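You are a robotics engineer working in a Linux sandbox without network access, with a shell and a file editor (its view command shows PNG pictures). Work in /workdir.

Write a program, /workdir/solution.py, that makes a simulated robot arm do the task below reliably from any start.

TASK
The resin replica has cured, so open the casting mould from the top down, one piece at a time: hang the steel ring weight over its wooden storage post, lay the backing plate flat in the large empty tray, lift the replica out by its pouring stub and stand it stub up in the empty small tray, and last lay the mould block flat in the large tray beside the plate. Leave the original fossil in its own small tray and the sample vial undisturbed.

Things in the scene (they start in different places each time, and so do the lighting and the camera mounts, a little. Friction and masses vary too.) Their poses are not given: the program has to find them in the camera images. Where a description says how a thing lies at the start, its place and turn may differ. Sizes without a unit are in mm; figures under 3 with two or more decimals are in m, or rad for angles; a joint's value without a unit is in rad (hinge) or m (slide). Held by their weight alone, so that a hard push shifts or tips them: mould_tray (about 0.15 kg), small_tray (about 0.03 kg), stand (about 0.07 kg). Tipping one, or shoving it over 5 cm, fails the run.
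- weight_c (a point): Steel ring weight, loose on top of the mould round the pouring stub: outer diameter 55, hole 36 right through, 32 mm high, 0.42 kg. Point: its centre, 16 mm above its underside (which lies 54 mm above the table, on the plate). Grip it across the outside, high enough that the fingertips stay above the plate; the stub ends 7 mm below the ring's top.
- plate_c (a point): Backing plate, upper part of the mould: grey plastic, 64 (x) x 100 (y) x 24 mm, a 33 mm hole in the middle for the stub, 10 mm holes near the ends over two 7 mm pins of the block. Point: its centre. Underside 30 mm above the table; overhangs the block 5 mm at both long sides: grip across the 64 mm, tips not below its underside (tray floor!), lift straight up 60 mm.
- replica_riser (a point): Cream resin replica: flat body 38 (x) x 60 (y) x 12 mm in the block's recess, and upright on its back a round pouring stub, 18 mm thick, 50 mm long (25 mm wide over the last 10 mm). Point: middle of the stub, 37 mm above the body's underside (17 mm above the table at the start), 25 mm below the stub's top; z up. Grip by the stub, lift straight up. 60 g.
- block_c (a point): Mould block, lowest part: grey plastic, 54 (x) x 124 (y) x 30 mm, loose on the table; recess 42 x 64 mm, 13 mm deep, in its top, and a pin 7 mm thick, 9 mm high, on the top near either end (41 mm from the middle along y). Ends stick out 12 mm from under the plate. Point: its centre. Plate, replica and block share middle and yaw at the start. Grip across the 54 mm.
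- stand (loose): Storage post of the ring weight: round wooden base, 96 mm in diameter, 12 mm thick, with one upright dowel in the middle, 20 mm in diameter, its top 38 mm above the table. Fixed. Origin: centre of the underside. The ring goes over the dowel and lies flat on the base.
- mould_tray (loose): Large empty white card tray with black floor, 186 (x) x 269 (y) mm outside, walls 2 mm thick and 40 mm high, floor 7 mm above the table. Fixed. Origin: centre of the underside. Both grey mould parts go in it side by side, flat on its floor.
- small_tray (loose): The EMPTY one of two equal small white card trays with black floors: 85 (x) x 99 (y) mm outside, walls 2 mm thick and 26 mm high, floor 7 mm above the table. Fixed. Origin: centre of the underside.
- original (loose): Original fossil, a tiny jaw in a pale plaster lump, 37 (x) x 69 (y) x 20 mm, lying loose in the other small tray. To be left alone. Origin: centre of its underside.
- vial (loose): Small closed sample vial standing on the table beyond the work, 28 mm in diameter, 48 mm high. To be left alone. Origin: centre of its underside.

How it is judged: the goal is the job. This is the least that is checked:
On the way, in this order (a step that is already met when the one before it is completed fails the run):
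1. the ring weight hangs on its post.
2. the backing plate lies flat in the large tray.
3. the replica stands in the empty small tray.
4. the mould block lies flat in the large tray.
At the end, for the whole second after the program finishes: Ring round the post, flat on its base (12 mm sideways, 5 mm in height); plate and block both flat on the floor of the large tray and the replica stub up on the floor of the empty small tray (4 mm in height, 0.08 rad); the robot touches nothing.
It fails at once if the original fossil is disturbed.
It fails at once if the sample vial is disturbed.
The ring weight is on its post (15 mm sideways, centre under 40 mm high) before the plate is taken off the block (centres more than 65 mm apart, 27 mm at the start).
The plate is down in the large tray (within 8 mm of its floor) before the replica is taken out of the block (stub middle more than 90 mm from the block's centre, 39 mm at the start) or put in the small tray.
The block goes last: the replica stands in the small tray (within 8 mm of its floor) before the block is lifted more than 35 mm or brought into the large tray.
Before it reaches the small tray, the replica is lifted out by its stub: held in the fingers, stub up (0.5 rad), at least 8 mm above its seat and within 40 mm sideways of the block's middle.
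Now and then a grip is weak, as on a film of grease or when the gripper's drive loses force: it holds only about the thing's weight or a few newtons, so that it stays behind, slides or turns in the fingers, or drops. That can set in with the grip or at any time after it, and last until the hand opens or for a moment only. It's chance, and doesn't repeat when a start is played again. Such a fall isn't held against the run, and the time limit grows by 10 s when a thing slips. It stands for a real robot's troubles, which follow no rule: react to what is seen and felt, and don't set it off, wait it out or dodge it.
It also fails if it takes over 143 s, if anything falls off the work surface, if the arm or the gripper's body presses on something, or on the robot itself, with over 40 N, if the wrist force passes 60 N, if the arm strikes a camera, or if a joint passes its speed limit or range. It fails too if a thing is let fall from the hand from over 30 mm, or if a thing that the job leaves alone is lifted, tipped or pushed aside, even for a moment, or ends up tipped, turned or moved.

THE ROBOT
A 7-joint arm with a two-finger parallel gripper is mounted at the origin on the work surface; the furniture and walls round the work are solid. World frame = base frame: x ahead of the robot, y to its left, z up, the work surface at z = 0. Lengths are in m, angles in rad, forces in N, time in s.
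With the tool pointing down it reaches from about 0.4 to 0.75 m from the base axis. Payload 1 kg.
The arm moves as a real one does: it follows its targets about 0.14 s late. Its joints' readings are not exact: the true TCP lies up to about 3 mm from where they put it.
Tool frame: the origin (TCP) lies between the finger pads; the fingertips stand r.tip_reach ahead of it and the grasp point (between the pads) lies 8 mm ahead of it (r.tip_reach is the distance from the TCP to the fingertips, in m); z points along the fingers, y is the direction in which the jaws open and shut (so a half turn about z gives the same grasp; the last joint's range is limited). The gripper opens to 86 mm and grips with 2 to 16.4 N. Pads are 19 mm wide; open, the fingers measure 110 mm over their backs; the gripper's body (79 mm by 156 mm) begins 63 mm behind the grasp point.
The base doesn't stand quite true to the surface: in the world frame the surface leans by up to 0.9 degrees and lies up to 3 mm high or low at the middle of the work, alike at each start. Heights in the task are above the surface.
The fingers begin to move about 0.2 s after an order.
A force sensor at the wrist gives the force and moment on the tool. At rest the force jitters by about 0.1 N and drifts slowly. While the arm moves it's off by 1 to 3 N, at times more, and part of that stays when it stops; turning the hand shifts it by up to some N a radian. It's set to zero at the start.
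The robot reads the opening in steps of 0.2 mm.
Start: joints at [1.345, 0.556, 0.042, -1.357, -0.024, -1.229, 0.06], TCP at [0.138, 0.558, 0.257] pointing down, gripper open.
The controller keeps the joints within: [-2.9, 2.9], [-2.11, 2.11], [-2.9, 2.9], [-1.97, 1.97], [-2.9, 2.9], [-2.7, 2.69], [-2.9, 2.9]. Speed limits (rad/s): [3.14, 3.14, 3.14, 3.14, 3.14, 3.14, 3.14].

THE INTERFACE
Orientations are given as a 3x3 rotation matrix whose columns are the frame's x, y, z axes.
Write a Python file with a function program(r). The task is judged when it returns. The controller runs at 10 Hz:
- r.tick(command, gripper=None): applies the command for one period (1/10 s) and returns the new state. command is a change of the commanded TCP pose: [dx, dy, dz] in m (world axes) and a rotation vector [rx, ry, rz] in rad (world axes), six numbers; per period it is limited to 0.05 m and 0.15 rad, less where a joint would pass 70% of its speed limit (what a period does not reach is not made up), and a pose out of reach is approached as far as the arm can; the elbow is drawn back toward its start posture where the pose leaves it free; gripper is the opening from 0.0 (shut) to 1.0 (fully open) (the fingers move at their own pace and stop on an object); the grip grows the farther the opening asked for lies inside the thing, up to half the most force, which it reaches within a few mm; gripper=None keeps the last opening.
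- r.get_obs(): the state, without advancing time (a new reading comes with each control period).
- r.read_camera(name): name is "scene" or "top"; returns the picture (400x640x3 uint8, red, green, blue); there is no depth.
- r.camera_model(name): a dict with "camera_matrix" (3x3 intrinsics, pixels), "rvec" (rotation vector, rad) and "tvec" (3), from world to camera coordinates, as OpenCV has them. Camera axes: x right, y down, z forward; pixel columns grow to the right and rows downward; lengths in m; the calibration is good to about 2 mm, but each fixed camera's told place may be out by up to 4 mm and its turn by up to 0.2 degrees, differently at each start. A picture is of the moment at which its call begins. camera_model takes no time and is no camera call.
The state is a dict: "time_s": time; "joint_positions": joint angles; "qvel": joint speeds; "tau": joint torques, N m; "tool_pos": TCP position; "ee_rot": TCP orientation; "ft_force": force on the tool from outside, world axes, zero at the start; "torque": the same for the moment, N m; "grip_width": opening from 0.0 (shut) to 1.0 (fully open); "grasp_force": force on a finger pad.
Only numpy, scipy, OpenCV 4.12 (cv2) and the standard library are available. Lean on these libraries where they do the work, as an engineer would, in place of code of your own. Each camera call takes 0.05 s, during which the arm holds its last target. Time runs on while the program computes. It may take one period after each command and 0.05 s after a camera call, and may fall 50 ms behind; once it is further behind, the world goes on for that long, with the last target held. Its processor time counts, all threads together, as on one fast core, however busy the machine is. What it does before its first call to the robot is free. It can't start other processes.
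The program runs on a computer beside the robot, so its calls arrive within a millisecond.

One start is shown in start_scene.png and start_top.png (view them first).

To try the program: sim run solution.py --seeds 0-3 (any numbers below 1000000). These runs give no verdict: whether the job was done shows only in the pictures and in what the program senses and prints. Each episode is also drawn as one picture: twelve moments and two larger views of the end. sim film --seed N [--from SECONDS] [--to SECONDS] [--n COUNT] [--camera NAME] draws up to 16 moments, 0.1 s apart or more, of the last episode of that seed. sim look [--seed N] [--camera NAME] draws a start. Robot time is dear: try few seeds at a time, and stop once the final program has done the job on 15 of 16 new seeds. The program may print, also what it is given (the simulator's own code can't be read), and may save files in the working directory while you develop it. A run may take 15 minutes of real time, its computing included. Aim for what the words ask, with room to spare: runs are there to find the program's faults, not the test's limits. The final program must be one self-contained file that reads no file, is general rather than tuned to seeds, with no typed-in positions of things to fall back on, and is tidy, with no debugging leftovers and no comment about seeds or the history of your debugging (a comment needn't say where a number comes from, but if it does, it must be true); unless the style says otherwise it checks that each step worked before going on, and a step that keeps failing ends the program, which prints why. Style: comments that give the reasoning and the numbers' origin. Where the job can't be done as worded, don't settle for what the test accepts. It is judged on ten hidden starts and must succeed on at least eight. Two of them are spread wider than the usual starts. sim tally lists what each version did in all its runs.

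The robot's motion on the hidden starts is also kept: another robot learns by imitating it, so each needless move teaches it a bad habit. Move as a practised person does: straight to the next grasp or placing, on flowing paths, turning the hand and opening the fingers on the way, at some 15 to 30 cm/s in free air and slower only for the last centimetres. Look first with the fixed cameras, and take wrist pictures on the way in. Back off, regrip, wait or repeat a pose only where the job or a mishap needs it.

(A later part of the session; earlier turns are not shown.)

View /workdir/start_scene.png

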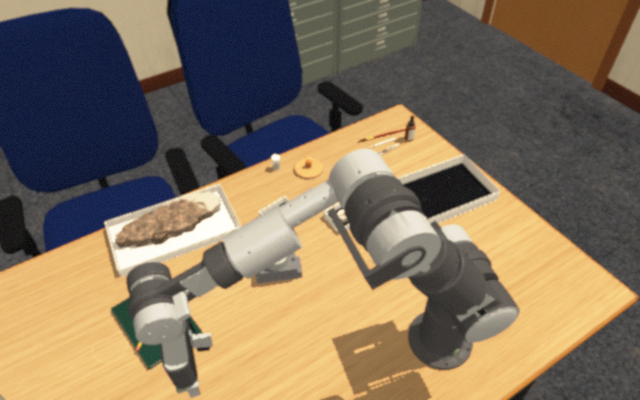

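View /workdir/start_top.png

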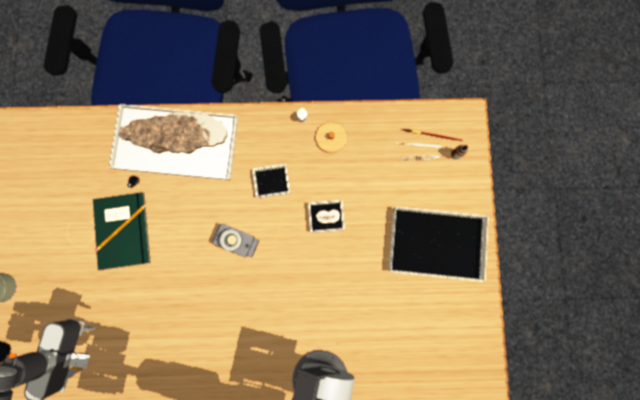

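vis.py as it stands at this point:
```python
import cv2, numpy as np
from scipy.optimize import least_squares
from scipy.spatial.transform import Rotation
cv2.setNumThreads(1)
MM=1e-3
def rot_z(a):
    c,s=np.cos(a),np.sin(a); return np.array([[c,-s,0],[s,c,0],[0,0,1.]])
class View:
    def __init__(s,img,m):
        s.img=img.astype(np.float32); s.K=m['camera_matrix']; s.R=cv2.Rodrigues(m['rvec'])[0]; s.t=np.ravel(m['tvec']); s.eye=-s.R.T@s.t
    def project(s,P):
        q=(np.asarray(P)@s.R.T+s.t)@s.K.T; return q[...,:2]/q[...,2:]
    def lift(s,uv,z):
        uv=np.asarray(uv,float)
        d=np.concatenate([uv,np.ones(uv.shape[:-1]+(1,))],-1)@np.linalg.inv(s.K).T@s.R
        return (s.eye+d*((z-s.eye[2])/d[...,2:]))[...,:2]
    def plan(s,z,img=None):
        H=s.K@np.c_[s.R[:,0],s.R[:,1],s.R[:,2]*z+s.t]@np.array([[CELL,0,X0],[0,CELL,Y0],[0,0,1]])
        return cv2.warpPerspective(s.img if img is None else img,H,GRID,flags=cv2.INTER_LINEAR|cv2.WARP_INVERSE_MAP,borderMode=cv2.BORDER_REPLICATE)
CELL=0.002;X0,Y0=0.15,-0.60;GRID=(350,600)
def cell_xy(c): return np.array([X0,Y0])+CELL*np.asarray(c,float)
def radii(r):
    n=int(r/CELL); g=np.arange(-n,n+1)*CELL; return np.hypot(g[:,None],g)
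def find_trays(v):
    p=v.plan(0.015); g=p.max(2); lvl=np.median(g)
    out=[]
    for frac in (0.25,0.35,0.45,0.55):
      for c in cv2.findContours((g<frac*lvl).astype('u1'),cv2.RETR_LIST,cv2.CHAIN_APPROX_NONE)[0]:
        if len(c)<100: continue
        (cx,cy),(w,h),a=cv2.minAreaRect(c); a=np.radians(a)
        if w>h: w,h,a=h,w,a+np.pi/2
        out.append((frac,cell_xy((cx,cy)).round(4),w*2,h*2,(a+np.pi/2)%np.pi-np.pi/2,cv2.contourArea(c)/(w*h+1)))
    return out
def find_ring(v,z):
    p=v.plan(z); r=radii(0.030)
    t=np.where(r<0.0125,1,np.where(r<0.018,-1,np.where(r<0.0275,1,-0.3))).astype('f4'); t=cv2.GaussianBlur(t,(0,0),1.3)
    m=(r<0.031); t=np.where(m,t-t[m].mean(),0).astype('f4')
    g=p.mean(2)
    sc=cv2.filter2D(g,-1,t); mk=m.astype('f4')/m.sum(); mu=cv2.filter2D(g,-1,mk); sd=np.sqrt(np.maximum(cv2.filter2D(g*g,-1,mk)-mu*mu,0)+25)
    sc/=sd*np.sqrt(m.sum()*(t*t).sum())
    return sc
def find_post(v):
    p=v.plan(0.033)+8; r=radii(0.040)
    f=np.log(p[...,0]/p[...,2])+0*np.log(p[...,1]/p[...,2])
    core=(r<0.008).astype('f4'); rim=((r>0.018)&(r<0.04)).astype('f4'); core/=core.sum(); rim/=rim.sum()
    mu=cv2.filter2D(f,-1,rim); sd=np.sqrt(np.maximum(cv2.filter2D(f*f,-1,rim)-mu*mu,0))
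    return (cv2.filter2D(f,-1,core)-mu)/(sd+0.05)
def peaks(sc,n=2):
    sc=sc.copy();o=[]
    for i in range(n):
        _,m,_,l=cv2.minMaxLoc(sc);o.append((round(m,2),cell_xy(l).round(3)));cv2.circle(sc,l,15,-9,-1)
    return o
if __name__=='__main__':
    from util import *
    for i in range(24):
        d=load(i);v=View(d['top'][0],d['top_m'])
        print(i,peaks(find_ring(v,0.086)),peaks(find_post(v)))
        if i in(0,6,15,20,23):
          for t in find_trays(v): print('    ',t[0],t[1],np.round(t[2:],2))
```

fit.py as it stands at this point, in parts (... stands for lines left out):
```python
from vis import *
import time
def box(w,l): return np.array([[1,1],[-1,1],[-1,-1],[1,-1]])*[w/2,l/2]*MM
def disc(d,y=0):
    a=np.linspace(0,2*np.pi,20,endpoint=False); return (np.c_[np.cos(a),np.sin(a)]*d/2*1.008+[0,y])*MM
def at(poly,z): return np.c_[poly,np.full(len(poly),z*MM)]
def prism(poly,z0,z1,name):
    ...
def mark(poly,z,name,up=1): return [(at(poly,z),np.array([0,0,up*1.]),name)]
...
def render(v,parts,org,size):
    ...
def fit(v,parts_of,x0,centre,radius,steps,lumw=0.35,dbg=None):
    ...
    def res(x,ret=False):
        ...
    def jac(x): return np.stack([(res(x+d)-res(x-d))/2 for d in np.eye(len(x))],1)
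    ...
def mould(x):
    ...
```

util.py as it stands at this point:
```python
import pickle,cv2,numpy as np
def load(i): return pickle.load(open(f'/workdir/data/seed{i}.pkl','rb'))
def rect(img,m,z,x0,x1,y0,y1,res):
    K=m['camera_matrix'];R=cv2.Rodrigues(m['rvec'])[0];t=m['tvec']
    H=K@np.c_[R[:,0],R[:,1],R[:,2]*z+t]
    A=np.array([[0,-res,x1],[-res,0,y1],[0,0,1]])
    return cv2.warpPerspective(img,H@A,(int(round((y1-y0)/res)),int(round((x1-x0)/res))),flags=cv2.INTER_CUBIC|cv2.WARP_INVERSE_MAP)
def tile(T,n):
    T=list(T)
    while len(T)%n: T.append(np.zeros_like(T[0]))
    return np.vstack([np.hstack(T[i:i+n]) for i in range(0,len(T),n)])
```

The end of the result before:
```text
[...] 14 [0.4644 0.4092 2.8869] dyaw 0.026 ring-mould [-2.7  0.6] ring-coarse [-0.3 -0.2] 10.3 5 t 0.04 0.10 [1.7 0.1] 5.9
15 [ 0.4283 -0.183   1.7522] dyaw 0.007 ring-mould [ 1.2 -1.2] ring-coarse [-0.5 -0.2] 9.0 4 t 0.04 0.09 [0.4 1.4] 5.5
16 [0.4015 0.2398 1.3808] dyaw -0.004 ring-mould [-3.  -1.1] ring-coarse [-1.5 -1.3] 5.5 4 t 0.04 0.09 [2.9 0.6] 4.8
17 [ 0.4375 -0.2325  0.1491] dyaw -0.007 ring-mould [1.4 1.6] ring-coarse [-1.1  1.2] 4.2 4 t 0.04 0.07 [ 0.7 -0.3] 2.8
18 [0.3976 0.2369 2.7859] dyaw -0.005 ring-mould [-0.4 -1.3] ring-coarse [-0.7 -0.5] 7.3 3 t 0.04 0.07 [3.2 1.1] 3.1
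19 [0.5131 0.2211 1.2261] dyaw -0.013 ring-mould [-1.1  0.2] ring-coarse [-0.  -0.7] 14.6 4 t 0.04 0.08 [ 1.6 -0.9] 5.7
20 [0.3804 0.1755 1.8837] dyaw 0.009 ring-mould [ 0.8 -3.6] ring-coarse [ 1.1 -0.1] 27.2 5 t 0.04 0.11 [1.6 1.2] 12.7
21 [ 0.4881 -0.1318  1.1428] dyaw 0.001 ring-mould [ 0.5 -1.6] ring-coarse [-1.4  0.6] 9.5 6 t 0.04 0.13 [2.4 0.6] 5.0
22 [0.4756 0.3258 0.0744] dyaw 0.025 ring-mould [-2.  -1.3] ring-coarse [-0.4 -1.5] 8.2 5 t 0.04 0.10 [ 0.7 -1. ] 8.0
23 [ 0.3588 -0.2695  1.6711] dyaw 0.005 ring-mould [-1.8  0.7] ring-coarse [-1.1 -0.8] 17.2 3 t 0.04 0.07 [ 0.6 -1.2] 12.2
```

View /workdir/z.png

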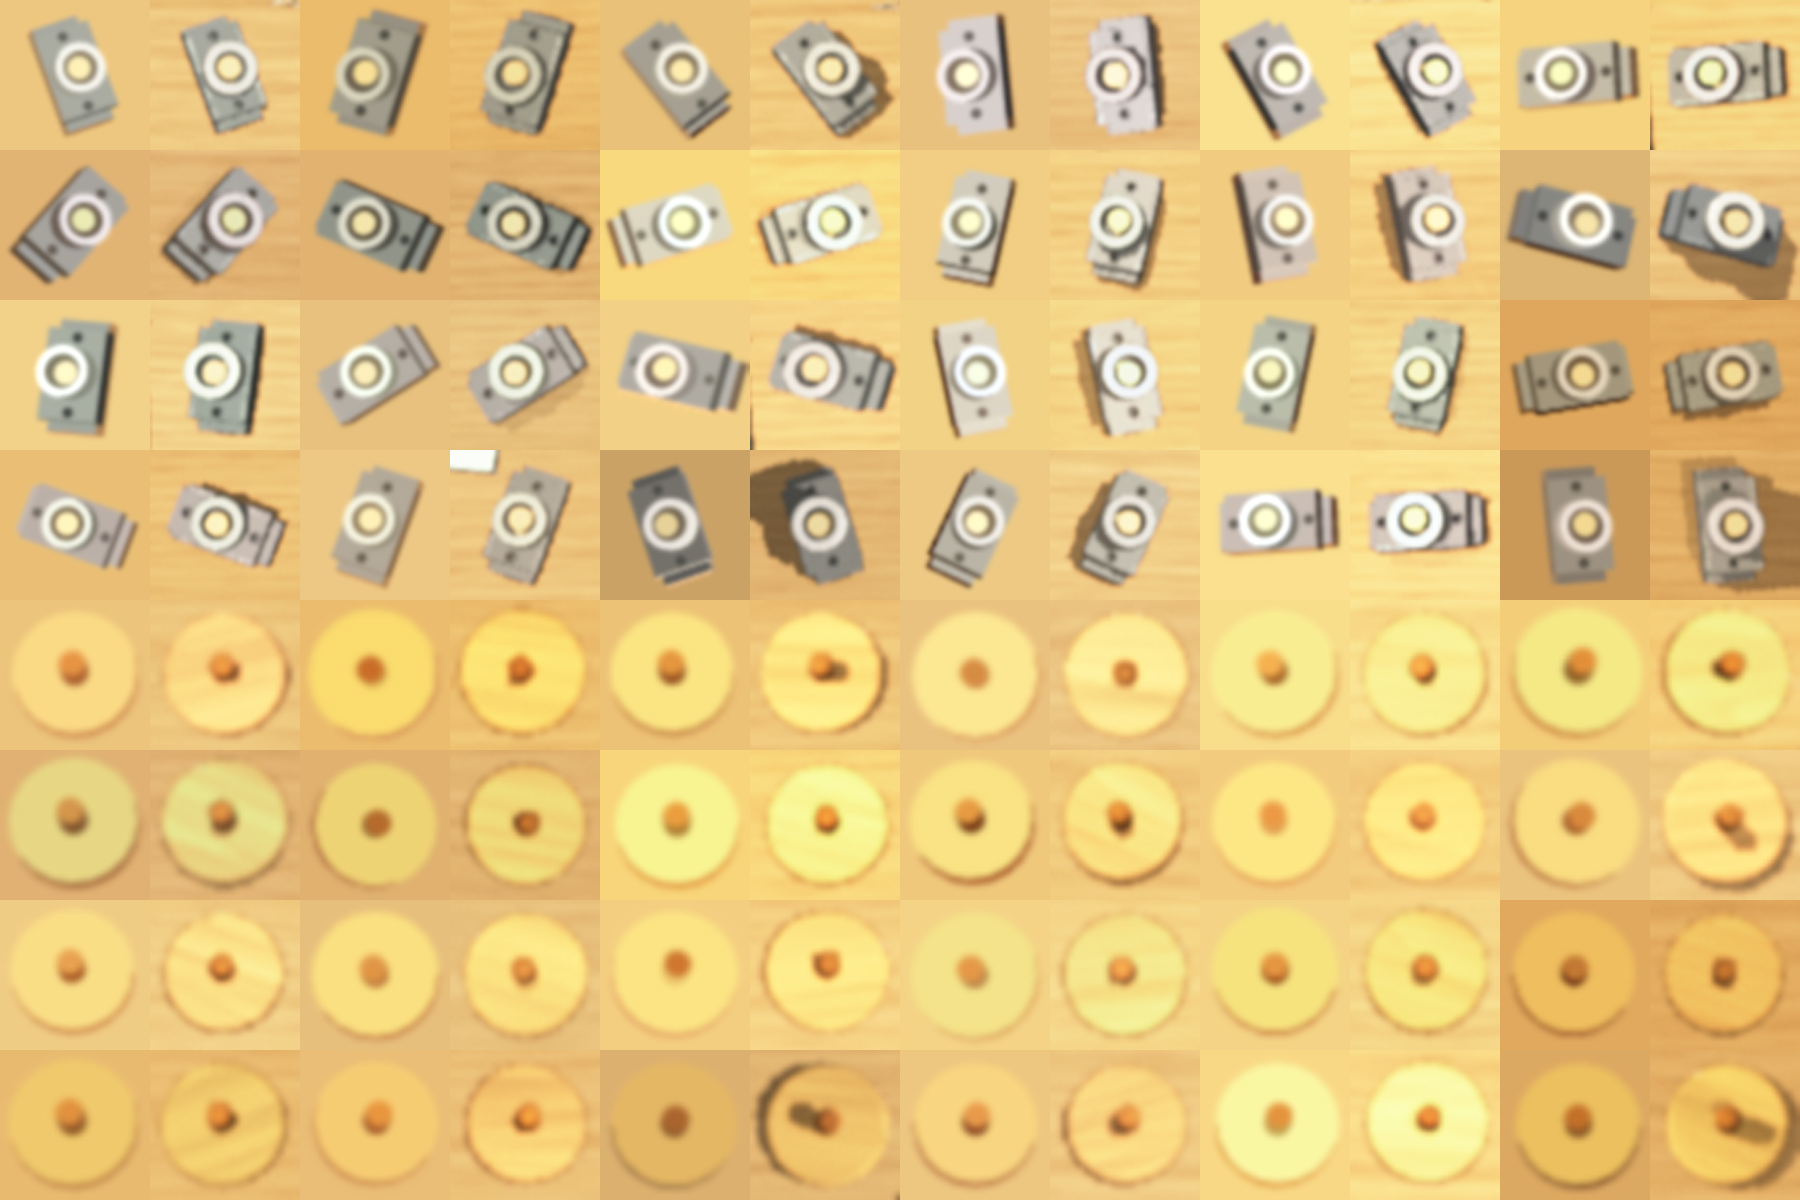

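```bash
cd /workdir; python3 - <<'E'
src=open('vis.py').read().split("if __name__")[0]+open('fit.py').read().split("if __name__")[0].replace('from vis import *','')
src+='''
import pickle
def down(yaw): return rot_z(yaw)@np.diag([1.,-1,-1])
def sm(u): u=np.clip(u,0,1); return u**3*(10-15*u+6*u*u)
class Arm:
    def __init__(s,r):
        s.r=r;s.o=r.get_obs();s.p=s.o['tool_pos'].copy();s.R=s.o['ee_rot'].copy();s.log=[];s.g=1.;s.tag=''
        s.yaw=np.arctan2(s.R[1,0],s.R[0,0])
    def tick(s,p=None,yaw=None,g=None):
        p=s.p if p is None else p; yaw=s.yaw if yaw is None else yaw
        if g is not None: s.g=g
        R=down(yaw)
        s.o=s.r.tick(np.r_[p-s.p,Rotation.from_matrix(R@s.R.T).as_rotvec()],s.g); s.p=np.array(p);s.R=R;s.yaw=yaw
        s.log.append(dict(s.o,cmd=s.p,cyaw=yaw,g=s.g,tag=s.tag))
    def go(s,p,yaw=None,T=1,g=None):
        p0,y0=s.p.copy(),s.yaw; yaw=y0 if yaw is None else yaw; n=int(T*10)
        for i in range(1,n+1):
            u=sm(i/n); s.tick(p0+(np.array(p)-p0)*u,y0+(yaw-y0)*u,g)
    def wait(s,n,g=None):
        for i in range(n): s.tick(g=g)
def program(r):
    a=Arm(r); v=View(r.read_camera('top'),r.camera_model('top'))
    c=peaks(find_ring(v,0.086))[0][1]
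    p=v.plan(0.04); f=np.log((p[...,0]+8)/(p[...,2]+8)); m=(f<0.6*np.median(f)).astype('u1')
    ci=((c-[X0,Y0])/CELL).round().astype(int); rr=radii(0.07); n=len(rr)//2
    M=cv2.moments(m[ci[1]-n:ci[1]+n+1,ci[0]-n:ci[0]+n+1]*(rr<0.07).astype('u1'))
    yaw=0.5*np.arctan2(2*M['mu11'],M['mu20']-M['mu02'])+np.pi/2
    x,cost,nj=fit(v,mould,np.r_[c,yaw,c],np.r_[c,.04],0.085,np.array([1e-3,1e-3,.02,1e-3,1e-3]))
    c2=peaks(find_post(v))[0][1]
    x2,cost2,_=fit(v,lambda x:[(POST,np.eye(3),np.r_[x,0])],c2,np.r_[c2,.012],0.058,np.array([1e-3,1e-3]))
    az=np.arctan2(x[1],x[0]); yaw=az+(x[2]+np.pi/2-az+np.pi/2)%np.pi-np.pi/2
    pics=[]
    def snap(): pics.append((r.read_camera('top'),r.read_camera('scene'),a.o))
    a.tag='go';a.go(np.r_[x[3:],.13],yaw,4);a.go(np.r_[x[3:],.083],T=1);a.wait(6);snap()
    a.tag='slowclose'
    for w in np.arange(84,46,-2): a.tick(g=w/86)
    a.wait(4,0);a.tag='open';a.wait(8,1);a.tag='fastclose';a.wait(10,0)
    a.tag='lift';a.go(np.r_[x[3:],.13],T=1);a.wait(6);snap()
    a.tag='carry';a.go(np.r_[x2,.13],T=2);a.go(np.r_[x2,.075],T=1);a.wait(5);snap()
    a.tag='down'
    f0=a.o['ft_force'][2]
    while a.o['ft_force'][2]-f0<8 and a.p[2]>0.025: a.tick(a.p-[0,0,.002])
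    a.wait(4);a.tag='rel';a.wait(6,1);a.go(np.r_[x2,.13],T=1);snap()
    pickle.dump((a.log,pics,x,x2),open('/workdir/data/exp.pkl','wb'))
'''
open('exp.py','w').write(src)
E
sim run exp.py --seeds 0; cat > show.py <<'E'
import pickle,sys,numpy as np
np.set_printoptions(precision=2,suppress=True,linewidth=200,floatmode='fixed',sign=' ')
L=pickle.load(open(sys.argv[1],'rb'))[0]
t0,t1=(float(sys.argv[2]),float(sys.argv[3])) if len(sys.argv)>2 else (0,999)
for o in L:
  if not t0<=o['time_s']<=t1: continue
  R=o['ee_rot'];f=o['ft_force']
  print('%5.2f %-6s'%(o['time_s'],o['tag'][:6]),'%6.1f %6.1f %6.1f'%tuple(o['tool_pos']*1e3),'e %5.1f %5.1f %5.1f'%tuple((o['tool_pos']-o['cmd'])*1e3),'Ft %5.2f %5.2f %5.2f'%(f@R[:,0],f@R[:,1],f[2]),'Tt %6.3f %6.3f %6.3f'%tuple(R.T@o['torque']),'w %4.1f/%4.1f gf %4.1f'%(o['grip_width']*86,o['g']*86,o['grasp_force']))
E
python3 show.py data/exp.pkl
```

```text
seed 0: ran (20.57 s, 0.12 s of it while the program computed)
  peaks (forces smoothed over 0.04 s; joint_speed as a share of its limit): {'wrist_N': 12.34, 'joint_speed': 0.3}
seed 0 drawn, picture: /workdir/pics/film_26_0.png
1 run
 0.27 go      137.3  558.4  257.3 e  -0.1   0.2   0.1 Ft -0.41 -0.17 -0.21 Tt  0.009 -0.008 -0.007 w 86.0/86.0 gf  0.0
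 0.37 go      137.1  558.5  257.4 e  -0.7   1.0   0.3 Ft -0.59 -0.48 -0.25 Tt  0.024 -0.018 -0.007 w 86.0/86.0 gf  0.0
 0.47 go      137.6  558.6  257.9 e  -1.2   3.1   1.2 Ft -0.43 -0.43 -0.59 Tt  0.006 -0.023 -0.015 w 86.0/86.0 gf  0.0
 0.57 go      138.3  558.8  259.0 e  -2.5   6.9   2.8 Ft  0.59 -0.62 -0.50 Tt  0.039  0.033 -0.000 w 86.0/86.0 gf  0.0
 0.67 go      140.3  554.5  257.9 e  -3.4   8.2   2.7 Ft  0.44 -0.41  0.04 Tt  0.015  0.004 -0.003 w 86.0/86.0 gf  0.0
 0.77 go      142.6  549.0  256.4 e  -5.5  10.4   2.6 Ft  0.21 -1.27  0.48 Tt  0.037  0.024  0.000 w 86.0/86.0 gf  0.0
 0.87 go      147.0  541.1  255.0 e  -6.7  12.9   2.9 Ft -0.09 -0.49 -0.48 Tt  0.028  0.006 -0.003 w 86.0/86.0 gf  0.0
 0.97 go      152.8  531.0  253.2 e  -7.9  15.8   3.3 Ft -0.10 -0.82 -0.66 Tt  0.025  0.027  0.006 w 86.0/86.0 gf  0.0
 1.07 go      159.7  518.6  251.1 e  -9.4  19.1   4.0 Ft  0.90 -0.65 -0.02 Tt  0.020  0.014 -0.004 w 86.0/86.0 gf  0.0
 1.17 go      167.9  503.9  248.8 e -11.2  22.6   4.8 Ft  0.46 -0.29 -0.48 Tt  0.032  0.022 -0.003 w 86.0/86.0 gf  0.0
 1.27 go      177.5  486.5  246.0 e -12.9  26.1   5.5 Ft  0.43 -0.68 -0.17 Tt  0.030  0.012 -0.005 w 86.0/86.0 gf  0.0
 1.37 go      188.5  466.5  242.8 e -14.5  29.5   6.3 Ft  1.60 -1.03 -0.74 Tt  0.027  0.022  0.001 w 86.0/86.0 gf  0.0
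 1.47 go      201.0  444.0  239.1 e -16.1  32.7   7.1 Ft  0.34 -0.27 -0.30 Tt  0.031  0.011  0.001 w 86.0/86.0 gf  0.0
 1.57 go      214.8  419.0  235.1 e -17.4  35.7   7.8 Ft  0.09 -0.82 -0.18 Tt  0.027  0.008 -0.005 w 86.0/86.0 gf  0.0
 1.67 go      229.7  391.9  230.6 e -18.6  38.4   8.4 Ft  0.16  0.31 -0.03 Tt  0.037  0.009  0.002 w 86.0/86.0 gf  0.0
 1.77 go      245.8  362.8  225.8 e -19.6  40.7   9.0 Ft  1.08 -0.72 -0.84 Tt  0.011 -0.004  0.002 w 86.0/86.0 gf  0.0
 1.87 go      262.7  332.0  220.7 e -20.4  42.7   9.5 Ft  0.44  0.37 -0.33 Tt  0.011  0.007  0.002 w 86.0/86.0 gf  0.0
 1.97 go      280.4  299.8  215.3 e -21.0  44.2   9.8 Ft  0.20  1.23 -0.34 Tt  0.001  0.007 -0.003 w 86.0/86.0 gf  0.0
 2.07 go      298.6  266.6  209.7 e -21.5  45.5  10.2 Ft -0.16  0.76 -0.99 Tt -0.004 -0.006 -0.000 w 86.0/86.0 gf  0.0
 2.17 go      317.5  232.8  206.5 e -21.5  46.5  12.9 Ft -0.27 -0.10 -0.01 Tt -0.003 -0.013  0.003 w 86.0/86.0 gf  0.0
 2.27 go      336.6  198.5  200.9 e -21.3  47.0  13.3 Ft  0.33 -0.05  0.45 Tt -0.008 -0.024  0.006 w 86.0/86.0 gf  0.0
 2.37 go      355.4  163.9  194.9 e -21.1  46.8  13.1 Ft  0.45  0.50 -0.32 Tt -0.049  0.025  0.003 w 86.0/86.0 gf  0.0
 2.47 go      370.3  127.7  187.1 e -24.6  44.5  11.1 Ft -0.22  0.28 -0.41 Tt -0.002 -0.059  0.006 w 86.0/86.0 gf  0.0
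 2.57 go      389.1   94.3  181.4 e -23.5  43.8  11.1 Ft  0.48  1.24  0.39 Tt -0.045  0.021  0.011 w 86.0/86.0 gf  0.0
 2.67 go      406.9   61.5  175.8 e -22.8  42.4  10.8 Ft  0.45  0.78 -0.50 Tt -0.037  0.004 -0.000 w 86.0/86.0 gf  0.0
 2.77 go      424.9   29.4  170.5 e -20.9  40.1  10.6 Ft  2.04  0.31 -1.30 Tt -0.031  0.010  0.007 w 86.0/86.0 gf  0.0
 2.87 go      441.2   -2.7  165.8 e -19.8  35.9  10.6 Ft  0.17  1.87  0.05 Tt -0.051  0.006  0.007 w 86.0/86.0 gf  0.0
 2.97 go      456.0  -33.1  161.3 e -18.9  31.3  10.6 Ft  0.98  1.28  0.36 Tt -0.059  0.005  0.018 w 86.0/86.0 gf  0.0
 3.07 go      470.0  -59.2  156.7 e -17.5  28.6  10.0 Ft  0.80  1.00  0.00 Tt -0.063  0.014  0.004 w 86.0/86.0 gf  0.0
 3.17 go      482.8  -83.4  152.5 e -16.1  25.3   9.3 Ft  0.44  1.34 -0.80 Tt -0.067  0.034  0.014 w 86.0/86.0 gf  0.0
 3.27 go      494.5 -104.3  148.6 e -14.3  22.6   8.5 Ft  0.82  1.72  0.48 Tt -0.059  0.010  0.007 w 86.0/86.0 gf  0.0
 3.37 go      504.7 -123.2  145.2 e -12.6  19.4   7.8 Ft  0.35  2.34 -0.36 Tt -0.076  0.019  0.014 w 86.0/86.0 gf  0.0
 3.47 go      513.4 -139.9  142.3 e -10.9  15.7   7.2 Ft  0.60  1.14 -0.17 Tt -0.054  0.012  0.017 w 86.0/86.0 gf  0.0
 3.57 go      520.7 -153.6  139.8 e  -9.2  12.3   6.5 Ft  0.48  2.32 -0.20 Tt -0.070  0.017  0.006 w 86.0/86.0 gf  0.0
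 3.67 go      526.9 -164.6  137.6 e  -7.2   9.1   5.6 Ft  0.42  1.52 -0.05 Tt -0.070  0.002  0.008 w 86.0/86.0 gf  0.0
 3.77 go      532.5 -172.1  134.7 e  -4.7   7.2   3.6 Ft  0.85  2.01  0.04 Tt -0.077  0.025  0.014 w 86.0/86.0 gf  0.0
 3.87 go      536.3 -177.8  132.5 e  -2.8   5.1   2.1 Ft  0.98  1.51 -0.54 Tt -0.062  0.016  0.014 w 86.0/86.0 gf  0.0
 3.97 go      538.8 -181.9  131.3 e  -1.4   2.9   1.2 Ft  0.65  1.48 -0.51 Tt -0.062  0.019  0.009 w 86.0/86.0 gf  0.0
 4.07 go      540.3 -184.1  130.7 e  -0.2   1.4   0.7 Ft  0.89  1.17  0.25 Tt -0.045  0.027  0.007 w 86.0/86.0 gf  0.0
 4.17 go      541.1 -185.2  130.3 e   0.4   0.4   0.3 Ft  0.79  1.43 -0.06 Tt -0.056  0.032  0.011 w 86.0/86.0 gf  0.0
 4.27 go      541.3 -185.4  129.2 e   0.6   0.2  -0.4 Ft  1.06  1.67 -0.31 Tt -0.057  0.030  0.011 w 86.0/86.0 gf  0.0
 4.37 go      541.9 -185.6  128.5 e   1.3   0.1   1.3 Ft  0.39  1.18 -0.63 Tt -0.047 -0.002  0.018 w 86.0/86.0 gf  0.0
 4.47 go      543.7 -186.2  127.4 e   3.0  -0.5   5.0 Ft  1.30  1.64 -0.07 Tt -0.079  0.056  0.018 w 86.0/86.0 gf  0.0
 4.57 go      543.1 -186.1  124.3 e   2.5  -0.4   9.2 Ft  1.10  1.52 -0.40 Tt -0.058  0.018  0.016 w 86.0/86.0 gf  0.0
 4.67 go      543.4 -186.4  120.3 e   2.8  -0.7  13.8 Ft  0.59  1.78  0.08 Tt -0.050  0.018  0.017 w 86.0/86.0 gf  0.0
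 4.77 go      542.7 -186.1  111.3 e   2.1  -0.4  13.4 Ft  0.00  1.83 -0.04 Tt -0.049  0.016  0.010 w 86.0/86.0 gf  0.0
 4.87 go      542.0 -185.8  101.5 e   1.3  -0.1  10.9 Ft  0.68  1.84 -0.19 Tt -0.060  0.020  0.006 w 86.0/86.0 gf  0.0
 4.97 go      541.6 -185.9   93.5 e   1.0  -0.2   7.7 Ft  0.79  1.60 -0.08 Tt -0.051  0.008  0.011 w 86.0/86.0 gf  0.0
 5.07 go      541.4 -185.9   87.7 e   0.8  -0.2   4.3 Ft  0.89  1.90 -0.69 Tt -0.062  0.024  0.016 w 86.0/86.0 gf  0.0
 5.17 go      541.5 -185.9   84.6 e   0.8  -0.2   1.6 Ft  0.10  2.06 -0.24 Tt -0.063  0.013  0.015 w 86.0/86.0 gf  0.0
 5.27 go      541.6 -186.0   83.7 e   1.0  -0.3   0.7 Ft  0.74  1.87  0.26 Tt -0.058  0.012  0.010 w 86.0/86.0 gf  0.0
 5.37 go      541.4 -185.9   82.7 e   0.8  -0.2  -0.3 Ft  0.90  1.39  0.07 Tt -0.048  0.019  0.010 w 86.0/86.0 gf  0.0
 5.47 go      541.1 -185.8   81.9 e   0.5  -0.1  -1.1 Ft  0.74  1.48  0.09 Tt -0.060  0.020  0.013 w 86.0/86.0 gf  0.0
 5.57 go      540.8 -185.7   81.1 e   0.2  -0.0  -1.9 Ft  0.64  1.71 -0.06 Tt -0.056  0.020  0.012 w 86.0/86.0 gf  0.0
 5.67 go      540.6 -185.7   80.3 e  -0.1   0.0  -2.7 Ft  1.02  1.68  0.04 Tt -0.071  0.031  0.017 w 86.0/86.0 gf  0.0
 5.77 go      540.6 -185.7   80.9 e  -0.0   0.0  -2.1 Ft  0.81  1.48 -0.27 Tt -0.044  0.025  0.013 w 86.0/86.0 gf  0.0
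 5.97 slowcl  541.3 -185.9   82.7 e   0.7  -0.2  -0.3 Ft  0.93  1.82 -0.03 Tt -0.062  0.028  0.013 w 86.0/84.0 gf  0.0
 6.07 slowcl  541.5 -185.8   82.9 e   0.8  -0.1  -0.1 Ft  1.05  1.28 -0.12 Tt -0.057  0.030  0.020 w 86.0/82.0 gf  0.0
 6.17 slowcl  541.5 -185.9   83.1 e   0.8  -0.2   0.1 Ft  0.83  1.20 -0.32 Tt -0.058  0.031  0.009 w 84.3/80.0 gf  0.0
 6.27 slowcl  541.5 -185.9   83.2 e   0.9  -0.2   0.2 Ft  0.95  1.62 -0.55 Tt -0.056  0.032  0.018 w 82.3/78.0 gf  0.0
 6.37 slowcl  541.5 -185.9   83.3 e   0.9  -0.2   0.3 Ft  1.01  1.41 -0.50 Tt -0.050  0.035  0.016 w 80.3/76.0 gf  0.0
 6.47 slowcl  541.5 -185.9   83.3 e   0.9  -0.2   0.3 Ft  0.99  1.33 -0.30 Tt -0.055  0.033  0.010 w 78.3/74.0 gf  0.0
 6.57 slowcl  541.5 -185.9   83.3 e   0.9  -0.2   0.3 Ft  1.00  1.53 -0.61 Tt -0.049  0.028  0.021 w 76.3/72.0 gf  0.0
 6.67 slowcl  541.5 -185.9   83.3 e   0.9  -0.2   0.3 Ft  1.01  1.47 -0.49 Tt -0.055  0.035  0.019 w 74.3/70.0 gf  0.0
 6.77 slowcl  541.5 -185.9   83.3 e   0.9  -0.2   0.3 Ft  1.05  1.45 -0.42 Tt -0.051  0.026  0.019 w 72.3/68.0 gf  0.0
 6.87 slowcl  541.5 -185.9   83.3 e   0.9  -0.2   0.3 Ft  1.01  1.28 -0.54 Tt -0.053  0.026  0.020 w 70.3/66.0 gf  0.0
 6.97 slowcl  541.5 -185.9   83.3 e   0.9  -0.2   0.3 Ft  0.85  1.32 -0.44 Tt -0.049  0.037  0.012 w 68.3/64.0 gf  0.0
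 7.07 slowcl  541.5 -185.9   83.3 e   0.9  -0.2   0.3 Ft  1.05  1.32 -0.41 Tt -0.047  0.030  0.016 w 66.4/62.0 gf  0.0
 7.17 slowcl  541.5 -185.9   83.3 e   0.9  -0.2   0.3 Ft  1.06  1.26 -0.37 Tt -0.044  0.027  0.009 w 64.4/60.0 gf  0.0
 7.27 slowcl  541.5 -185.9   83.3 e   0.9  -0.2   0.3 Ft  0.84  1.17 -0.51 Tt -0.056  0.035  0.011 w 62.4/58.0 gf  0.0
 7.37 slowcl  541.5 -185.9   83.3 e   0.9  -0.2   0.3 Ft  1.02  1.16 -0.56 Tt -0.054  0.026  0.017 w 60.4/56.0 gf  0.0
 7.47 slowcl  541.5 -185.9   83.3 e   0.9  -0.2   0.3 Ft  1.03  1.50 -0.42 Tt -0.051  0.026  0.012 w 58.4/54.0 gf  0.0
 7.57 slowcl  541.5 -185.9   83.3 e   0.9  -0.2   0.3 Ft  1.10  1.36 -0.35 Tt -0.058  0.032  0.011 w 56.2/52.0 gf  0.0
 7.67 slowcl  541.4 -185.3   83.2 e   0.7   0.4   0.2 Ft  1.05  0.66 -0.34 Tt  0.054 -0.002  0.003 w 54.2/50.0 gf  0.3
 7.77 slowcl  541.4 -185.2   83.2 e   0.7   0.4   0.2 Ft  1.14  0.30  0.17 Tt  0.131  0.024 -0.005 w 54.0/48.0 gf  8.2
 7.87 slowcl  541.4 -185.3   83.2 e   0.7   0.4   0.2 Ft  1.05  0.11  0.30 Tt  0.173  0.016 -0.001 w 54.0/ 0.0 gf  8.2
 7.97 slowcl  541.4 -185.3   83.2 e   0.7   0.4   0.2 Ft  0.98 -0.11  0.43 Tt  0.206  0.005  0.001 w 54.0/ 0.0 gf  8.2
 8.07 slowcl  541.4 -185.4   83.2 e   0.8   0.3   0.2 Ft  1.09 -0.19  0.54 Tt  0.224  0.014  0.020 w 54.0/ 0.0 gf  8.2
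 8.17 slowcl  541.5 -185.5   83.2 e   0.9   0.1   0.2 Ft  1.12 -0.15  0.50 Tt  0.244  0.038  0.015 w 54.0/ 0.0 gf  8.2
 8.27 open    541.5 -185.6   83.2 e   0.9   0.1   0.2 Ft  1.15 -0.25  0.55 Tt  0.263  0.035  0.020 w 54.0/86.0 gf  8.2
 8.37 open    541.6 -185.7   83.2 e   0.9  -0.0   0.2 Ft  1.08  0.10  0.45 Tt  0.275  0.046  0.016 w 54.0/86.0 gf  8.2
 8.47 open    541.9 -187.2   83.5 e   1.3  -1.6   0.5 Ft  0.71  1.64 -0.03 Tt -0.060  0.023  0.013 w 65.2/86.0 gf  0.0
 8.57 open    541.8 -187.1   83.4 e   1.2  -1.4   0.4 Ft  1.17  1.49 -0.22 Tt -0.056  0.030  0.009 w 81.4/86.0 gf  0.0
 8.67 open    541.9 -186.2   83.3 e   1.2  -0.6   0.3 Ft  0.69  1.60 -0.38 Tt -0.046  0.012  0.008 w 85.4/86.0 gf  0.0
 8.77 open    541.8 -186.3   83.3 e   1.2  -0.6   0.3 Ft  0.88  1.56 -0.35 Tt -0.058  0.016  0.012 w 86.0/86.0 gf  0.0
 8.87 open    541.8 -186.1   83.3 e   1.1  -0.5   0.3 Ft  0.77  1.41 -0.35 Tt -0.054  0.019  0.017 w 86.0/86.0 gf  0.0
 8.97 open    541.8 -186.0   83.3 e   1.1  -0.3   0.3 Ft  0.61  1.56 -0.13 Tt -0.055  0.020  0.012 w 86.0/86.0 gf  0.0
 9.07 fastcl  541.7 -186.0   83.3 e   1.1  -0.3   0.3 Ft  0.57  1.66 -0.33 Tt -0.064  0.019  0.009 w 86.0/ 0.0 gf  0.0
 9.17 fastcl  541.7 -185.9   83.3 e   1.0  -0.3   0.3 Ft  0.65  1.56 -0.16 Tt -0.065  0.015  0.014 w 86.0/ 0.0 gf  0.0
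 9.27 fastcl  541.7 -185.9   83.3 e   1.0  -0.2   0.3 Ft  0.83  1.58  0.04 Tt -0.053  0.018  0.005 w 74.8/ 0.0 gf  0.0
 9.37 fastcl  541.6 -185.9   83.3 e   1.0  -0.2   0.3 Ft  0.89  1.68 -0.21 Tt -0.053  0.020  0.014 w 57.3/ 0.0 gf  0.0
 9.47 fastcl  541.6 -185.8   83.3 e   0.9  -0.1   0.3 Ft  0.55  1.48 -0.08 Tt -0.066  0.000  0.023 w 54.0/ 0.0 gf  8.2
 9.57 fastcl  541.6 -185.8   83.3 e   0.9  -0.1   0.3 Ft  0.65  1.41 -0.06 Tt -0.080  0.007  0.020 w 54.0/ 0.0 gf  8.2
 9.67 fastcl  541.6 -185.8   83.3 e   0.9  -0.1   0.3 Ft  0.40  1.44 -0.26 Tt -0.081  0.022  0.021 w 54.0/ 0.0 gf  8.2
 9.77 fastcl  541.6 -185.8   83.3 e   0.9  -0.1   0.3 Ft  0.53  1.35 -0.13 Tt -0.089  0.030  0.023 w 54.0/ 0.0 gf  8.2
 9.87 fastcl  541.6 -185.8   83.3 e   0.9  -0.1   0.3 Ft  0.71  1.52 -0.47 Tt -0.100  0.040  0.026 w 54.0/ 0.0 gf  8.2
 9.97 fastcl  541.6 -185.8   83.3 e   0.9  -0.1   0.3 Ft  0.65  1.58 -0.54 Tt -0.108  0.057  0.027 w 54.0/ 0.0 gf  8.2
10.07 lift    541.6 -185.8   83.3 e   0.9  -0.1  -0.1 Ft  0.86  1.73 -0.46 Tt -0.113  0.059  0.023 w 54.0/ 0.0 gf  8.2
10.17 lift    541.6 -185.8   83.3 e   0.9  -0.1  -2.4 Ft  0.98  1.82 -2.70 Tt -0.169  0.093  0.007 w 54.0/ 0.0 gf  8.2
10.27 lift    540.0 -185.1   83.8 e  -0.6   0.6  -6.8 Ft  0.43  1.55 -5.37 Tt -0.057  0.013  0.019 w 54.0/ 0.0 gf  8.2
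10.37 lift    539.4 -184.9   87.9 e  -1.3   0.7 -10.0 Ft  0.97  1.94 -4.83 Tt -0.085  0.082  0.013 w 54.0/ 0.0 gf  8.2
10.47 lift    537.3 -184.6   94.2 e  -3.3   1.1 -12.3 Ft  1.00  0.75 -4.95 Tt -0.002 -0.034  0.014 w 54.0/ 0.0 gf  8.2
10.57 lift    539.0 -185.1  103.0 e  -1.7   0.6 -12.1 Ft  0.93  2.07 -4.56 Tt -0.085  0.052  0.014 w 54.0/ 0.0 gf  8.2
10.67 lift    540.8 -185.6  112.8 e   0.2   0.0  -9.5 Ft  1.53  2.05 -3.51 Tt -0.077  0.066  0.021 w 54.0/ 0.0 gf  8.2
10.77 lift    541.0 -185.7  120.4 e   0.3  -0.0  -6.9 Ft  0.32  1.37 -4.10 Tt -0.039  0.024  0.019 w 54.0/ 0.0 gf  8.2
10.87 lift    541.3 -185.8  126.0 e   0.7  -0.2  -3.6 Ft  0.44  1.49 -4.12 Tt -0.050  0.026  0.014 w 54.0/ 0.0 gf  8.2
10.97 lift    541.4 -185.8  129.0 e   0.8  -0.2  -1.0 Ft  1.18  1.39 -4.58 Tt -0.068  0.050  0.013 w 54.0/ 0.0 gf  8.2
11.07 lift    541.3 -185.8  129.8 e   0.7  -0.1  -0.2 Ft  1.03  1.44 -4.83 Tt -0.066  0.041  0.016 w 54.0/ 0.0 gf  8.2
11.17 lift    541.2 -185.7  129.8 e   0.5  -0.1  -0.2 Ft  0.55  1.48 -4.91 Tt -0.066  0.027  0.018 w 54.0/ 0.0 gf  8.2
11.27 lift    541.3 -185.8  129.9 e   0.7  -0.1  -0.1 Ft  0.59  1.46 -4.90 Tt -0.077  0.023  0.006 w 54.0/ 0.0 gf  8.2
11.37 lift    541.4 -185.8  130.1 e   0.8  -0.1   0.1 Ft  0.34  1.42 -4.88 Tt -0.064  0.024  0.011 w 54.0/ 0.0 gf  8.2
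11.47 lift    541.5 -185.8  130.2 e   0.9  -0.2   0.2 Ft  0.47  1.38 -5.11 Tt -0.066  0.024  0.013 w 54.0/ 0.0 gf  8.2
11.57 lift    541.6 -185.9  130.3 e   1.0  -0.2   0.3 Ft  0.74  1.31 -4.93 Tt -0.050  0.026  0.016 w 54.0/ 0.0 gf  8.2
11.77 carry   541.7 -185.9  130.4 e   0.9  -0.6   0.4 Ft  0.70  1.53 -4.88 Tt -0.062  0.023  0.016 w 54.0/ 0.0 gf  8.2
11.87 carry   541.9 -185.7  130.4 e  -0.1  -2.8   0.4 Ft  0.54  1.50 -4.83 Tt -0.068  0.031  0.007 w 54.0/ 0.0 gf  8.2
11.97 carry   542.0 -185.5  130.4 e  -2.9  -8.3   0.4 Ft  1.03  1.61 -4.98 Tt -0.080  0.031  0.010 w 54.0/ 0.0 gf  8.2
12.07 carry   543.3 -182.4  130.9 e  -6.5 -15.3   0.9 Ft  0.13  2.63 -4.85 Tt -0.152 -0.079  0.015 w 54.0/ 0.0 gf  8.2
12.17 carry   549.4 -172.1  132.5 e  -7.7 -19.6   2.5 Ft  0.16  2.14 -5.49 Tt -0.110 -0.019  0.010 w 54.0/ 0.0 gf  8.2
12.27 carry   557.2 -157.3  134.4 e  -9.3 -23.9   4.4 Ft -0.11  1.30 -4.27 Tt -0.078 -0.038  0.011 w 54.0/ 0.0 gf  8.2
12.37 carry   566.2 -139.1  133.8 e -11.8 -28.8   3.8 Ft  0.59  1.61 -5.09 Tt -0.092 -0.019  0.026 w 54.0/ 0.0 gf  8.2
12.47 carry   576.7 -117.0  133.5 e -14.3 -33.0   3.5 Ft  0.39  0.72 -4.10 Tt -0.092 -0.008  0.011 w 54.0/ 0.0 gf  8.2
12.57 carry   589.6  -91.5  133.7 e -15.7 -36.2   3.7 Ft  1.05  0.46 -4.28 Tt -0.096  0.004  0.015 w 54.0/ 0.0 gf  8.2
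12.67 carry   603.3  -63.3  133.5 e -16.7 -37.9   3.5 Ft -0.37  1.73 -4.87 Tt -0.082  0.000  0.009 w 54.0/ 0.0 gf  8.2
12.77 carry   617.9  -33.5  133.4 e -17.0 -38.0   3.4 Ft  0.38  1.39 -4.41 Tt -0.061  0.031  0.018 w 54.0/ 0.0 gf  8.2
12.87 carry   632.5   -3.4  133.2 e -16.6 -36.6   3.2 Ft  0.40  1.40 -4.54 Tt -0.052  0.036  0.017 w 54.0/ 0.0 gf  8.2
12.97 carry   646.6   26.0  133.0 e -15.5 -33.6   3.0 Ft  1.44  1.77 -3.44 Tt -0.042  0.055  0.015 w 54.0/ 0.0 gf  8.2
13.07 carry   659.6   53.3  132.6 e -13.9 -29.3   2.6 Ft  1.77  0.85 -4.33 Tt -0.020  0.066  0.010 w 54.0/ 0.0 gf  8.2
13.17 carry   671.2   77.7  132.3 e -11.9 -24.0   2.3 Ft  0.48  1.03 -3.86 Tt -0.017  0.058 -0.002 w 54.0/ 0.0 gf  8.2
13.27 carry   680.8   98.2  131.9 e  -9.4 -18.1   1.9 Ft  0.93  0.58 -4.65 Tt -0.030  0.085  0.020 w 54.0/ 0.0 gf  8.2
13.37 carry   688.4  114.3  131.5 e  -6.8 -12.1   1.5 Ft  1.52  0.91 -4.81 Tt -0.019  0.099  0.012 w 54.0/ 0.0 gf  8.2
13.47 carry   693.8  125.8  131.2 e  -4.3  -6.4   1.2 Ft  0.84  0.83 -4.27 Tt -0.022  0.074  0.015 w 54.0/ 0.0 gf  8.2
13.57 carry   697.2  132.5  131.0 e  -2.0  -2.1   1.0 Ft  0.85  1.00 -4.55 Tt -0.026  0.075  0.004 w 54.0/ 0.0 gf  8.2
13.67 carry   699.1  134.4  130.7 e  -0.3  -0.5   0.7 Ft  1.17  1.41 -4.64 Tt -0.046  0.062  0.011 w 54.0/ 0.0 gf  8.2
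13.77 carry   700.0  133.9  130.5 e   0.5  -1.0   1.0 Ft  1.00  1.73 -4.47 Tt -0.087  0.040  0.016 w 54.0/ 0.0 gf  8.2
13.87 carry   700.2  134.4  130.3 e   0.8  -0.5   3.5 Ft  0.71  1.30 -3.96 Tt -0.055  0.045  0.010 w 54.0/ 0.0 gf  8.2
13.97 carry   700.2  135.4  128.6 e   0.7   0.5   7.6 Ft -0.38  0.84 -3.73 Tt -0.012 -0.039  0.012 w 54.0/ 0.0 gf  8.2
14.07 carry   703.1  135.5  125.2 e   3.6   0.6  12.7 Ft  1.50  1.33 -3.40 Tt -0.081  0.110  0.006 w 54.0/ 0.0 gf  8.2
14.17 carry   702.3  135.6  117.1 e   2.9   0.7  14.6 Ft  0.94  1.39 -3.06 Tt -0.086  0.027  0.019 w 54.0/ 0.0 gf  8.2
14.27 carry   700.6  136.6  105.5 e   1.1   1.6  13.0 Ft  0.21  1.71 -4.79 Tt -0.041  0.009  0.011 w 54.0/ 0.0 gf  8.2
14.37 carry   700.3  136.4   95.1 e   0.9   1.4  11.2 Ft  0.72  1.41 -4.46 Tt -0.076  0.039  0.011 w 54.0/ 0.0 gf  8.2
14.47 carry   700.1  136.5   86.4 e   0.7   1.6   8.2 Ft  1.16  1.73 -4.27 Tt -0.079  0.049  0.013 w 54.0/ 0.0 gf  8.2
14.57 carry   699.7  137.2   79.8 e   0.3   2.3   4.3 Ft  0.70  1.61 -4.69 Tt -0.046  0.031  0.013 w 54.0/ 0.0 gf  8.2
14.67 carry   699.9  136.7   76.4 e   0.4   1.8   1.4 Ft  1.06  1.43 -4.73 Tt -0.066  0.055  0.016 w 54.0/ 0.0 gf  8.2
14.77 carry   700.2  136.7   75.7 e   0.8   1.7   0.7 Ft  1.08  1.34 -4.49 Tt -0.067  0.038  0.010 w 54.0/ 0.0 gf  8.2
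14.87 carry   700.4  136.9   75.7 e   0.9   2.0   0.7 Ft  0.90  1.11 -4.49 Tt -0.048  0.056  0.013 w 54.0/ 0.0 gf  8.2
14.97 carry   700.3  135.6   75.5 e   0.9   0.6   0.5 Ft  0.65  1.36 -4.31 Tt -0.057  0.031  0.017 w 54.0/ 0.0 gf  8.2
15.07 carry   700.5  134.5   75.5 e   1.1  -0.5   0.5 Ft  0.69  1.46 -4.28 Tt -0.077  0.035  0.011 w 54.0/ 0.0 gf  8.2
15.17 carry   700.4  134.3   75.4 e   1.0  -0.6   0.4 Ft  0.41  1.26 -4.20 Tt -0.055  0.027  0.005 w 54.0/ 0.0 gf  8.2
15.37 down    700.6  133.8   75.3 e   1.1  -1.2   2.3 Ft  0.66  1.56 -4.56 Tt -0.076  0.029  0.010 w 54.0/ 0.0 gf  8.2
15.47 down    701.0  133.8   74.6 e   1.5  -1.1   3.6 Ft  0.68  1.47 -4.22 Tt -0.063  0.032  0.008 w 54.0/ 0.0 gf  8.2
15.57 down    700.5  133.7   72.1 e   1.0  -1.3   3.1 Ft  1.08  1.84 -4.52 Tt -0.066  0.037  0.013 w 54.0/ 0.0 gf  8.2
15.67 down    700.3  133.4   69.7 e   0.9  -1.5   2.7 Ft  1.52  1.53 -4.91 Tt -0.060  0.049  0.022 w 54.0/ 0.0 gf  8.2
15.77 down    700.5  133.6   67.9 e   1.1  -1.4   2.9 Ft  1.10  1.52 -4.37 Tt -0.061  0.045  0.013 w 54.0/ 0.0 gf  8.2
15.87 down    700.4  134.3   65.8 e   1.0  -0.6   2.8 Ft  0.90  0.95 -4.39 Tt -0.049  0.037  0.009 w 54.0/ 0.0 gf  8.2
15.97 down    700.3  134.8   63.8 e   0.9  -0.2   2.8 Ft  1.20  1.04 -4.55 Tt -0.049  0.049  0.018 w 54.0/ 0.0 gf  8.2
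16.07 down    700.4  134.6   61.8 e   0.9  -0.3   2.8 Ft  1.02  1.69 -4.42 Tt -0.064  0.041  0.013 w 54.0/ 0.0 gf  8.2
16.17 down    700.4  134.9   59.8 e   0.9  -0.1   2.8 Ft  0.90  1.53 -4.48 Tt -0.063  0.042  0.007 w 54.0/ 0.0 gf  8.2
16.27 down    700.3  135.1   57.8 e   0.8   0.2   2.8 Ft  0.80  1.69 -4.03 Tt -0.053  0.037  0.012 w 54.0/ 0.0 gf  8.2
16.37 down    700.4  134.8   55.8 e   0.9  -0.1   2.8 Ft  0.40  1.67 -4.22 Tt -0.061  0.031  0.005 w 54.0/ 0.0 gf  8.2
16.47 down    700.5  134.3   53.8 e   1.0  -0.7   2.8 Ft  0.91  1.65 -4.34 Tt -0.078  0.043  0.012 w 54.0/ 0.0 gf  8.2
16.57 down    700.4  134.4   51.8 e   1.0  -0.6   2.8 Ft  1.18  1.23 -4.42 Tt -0.052  0.048  0.018 w 54.0/ 0.0 gf  8.2
16.67 down    700.4  134.5   49.8 e   0.9  -0.4   2.8 Ft  0.87  1.06 -4.34 Tt -0.042  0.036  0.012 w 54.0/ 0.0 gf  8.2
16.77 down    700.4  134.3   47.8 e   1.0  -0.7   2.8 Ft  0.66  1.49 -4.65 Tt -0.065  0.032  0.015 w 54.0/ 0.0 gf  8.2
16.87 down    700.4  134.4   45.8 e   1.0  -0.5   2.8 Ft  1.10  1.87 -4.20 Tt -0.097  0.037  0.013 w 54.0/ 0.0 gf  8.2
16.97 down    700.4  135.1   43.8 e   0.9   0.1   2.8 Ft  0.48  1.80 -4.55 Tt -0.072  0.032  0.018 w 54.0/ 0.0 gf  8.2
17.07 down    701.0  135.1   43.3 e   1.6   0.2   4.3 Ft  0.02  0.43  2.59 Tt  0.036 -0.165  0.038 w 54.0/ 0.0 gf  8.2
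17.17 down    701.7  135.0   43.3 e   2.3   0.1   6.3 Ft -1.32  0.25  5.65 Tt -0.004 -0.398  0.036 w 54.0/ 0.0 gf  8.2
17.27 down    702.4  135.0   43.2 e   2.9   0.0   6.2 Ft -2.24 -0.20 10.59 Tt  0.094 -0.599  0.024 w 54.0/ 0.0 gf  8.2
17.37 down    702.4  135.0   43.2 e   2.9   0.0   6.2 Ft -2.77 -0.17 11.23 Tt  0.132 -0.667  0.017 w 54.0/ 0.0 gf  8.2
17.47 down    702.4  135.0   43.2 e   2.9   0.0   6.2 Ft -2.91  0.07 11.39 Tt  0.145 -0.694  0.028 w 54.0/ 0.0 gf  8.2
17.57 down    702.4  135.0   43.2 e   2.9   0.0   6.2 Ft -2.96 -0.28 11.07 Tt  0.166 -0.711  0.020 w 54.0/ 0.0 gf  8.2
17.67 rel     702.4  135.0   43.2 e   2.9   0.0   6.2 Ft -3.11 -0.10 11.42 Tt  0.178 -0.715  0.016 w 54.0/86.0 gf  8.2
17.77 rel     702.4  135.0   43.2 e   2.9   0.0   6.2 Ft -3.20 -0.25 11.23 Tt  0.192 -0.702  0.012 w 54.0/86.0 gf  8.2
17.87 rel     701.0  134.6   38.0 e   1.6  -0.3   1.0 Ft -0.66  1.25 -0.88 Tt -0.043 -0.126  0.010 w 65.2/86.0 gf  0.0
17.97 rel     700.9  134.6   37.1 e   1.4  -0.4   0.1 Ft  0.86  1.61  0.15 Tt -0.059  0.022  0.011 w 81.4/86.0 gf  0.0
18.07 rel     700.9  134.8   37.2 e   1.5  -0.1   0.2 Ft  1.20  1.01  0.22 Tt -0.055  0.034  0.033 w 85.4/86.0 gf  0.0
18.17 rel     700.9  134.8   37.1 e   1.5  -0.1   0.1 Ft  1.17  1.38 -0.37 Tt -0.062  0.026  0.023 w 86.0/86.0 gf  0.0
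18.27 rel     700.7  134.9   37.2 e   1.2  -0.0  -0.6 Ft  0.86  1.49 -0.44 Tt -0.063  0.028  0.017 w 86.0/86.0 gf  0.0
18.37 rel     700.0  134.9   37.0 e   0.5  -0.1  -5.4 Ft  0.72  1.97 -0.05 Tt -0.077  0.027  0.014 w 86.0/86.0 gf  0.0
18.47 rel     698.2  134.6   37.2 e  -1.3  -0.4 -14.9 Ft  1.53  1.80 -0.70 Tt -0.069  0.069  0.016 w 86.0/86.0 gf  0.0
18.57 rel     695.7  134.0   42.9 e  -3.7  -0.9 -23.7 Ft  0.93  0.98 -0.94 Tt -0.053  0.048  0.009 w 86.0/86.0 gf  0.0
18.67 rel     697.3  133.6   58.8 e  -2.1  -1.3 -24.7 Ft  0.73  1.67 -1.31 Tt -0.055  0.032  0.012 w 86.0/86.0 gf  0.0
18.77 rel     699.5  133.6   77.9 e   0.1  -1.3 -22.5 Ft  0.92  1.64  0.11 Tt -0.053  0.044  0.015 w 86.0/86.0 gf  0.0
18.87 rel     700.5  133.8   96.1 e   1.0  -1.2 -18.8 Ft  0.89  1.11 -0.31 Tt -0.087  0.028  0.019 w 86.0/86.0 gf  0.0
18.97 rel     700.8  134.2  111.3 e   1.3  -0.7 -13.3 Ft  0.69  1.09 -0.18 Tt -0.051  0.025  0.013 w 86.0/86.0 gf  0.0
19.07 rel     700.8  134.5  122.2 e   1.4  -0.4  -7.0 Ft  0.07  1.48  0.10 Tt -0.062  0.018  0.016 w 86.0/86.0 gf  0.0
19.17 rel     700.6  134.6  127.9 e   1.2  -0.4  -2.1 Ft  0.86  1.19  0.19 Tt -0.044  0.014  0.014 w 86.0/86.0 gf  0.0
```

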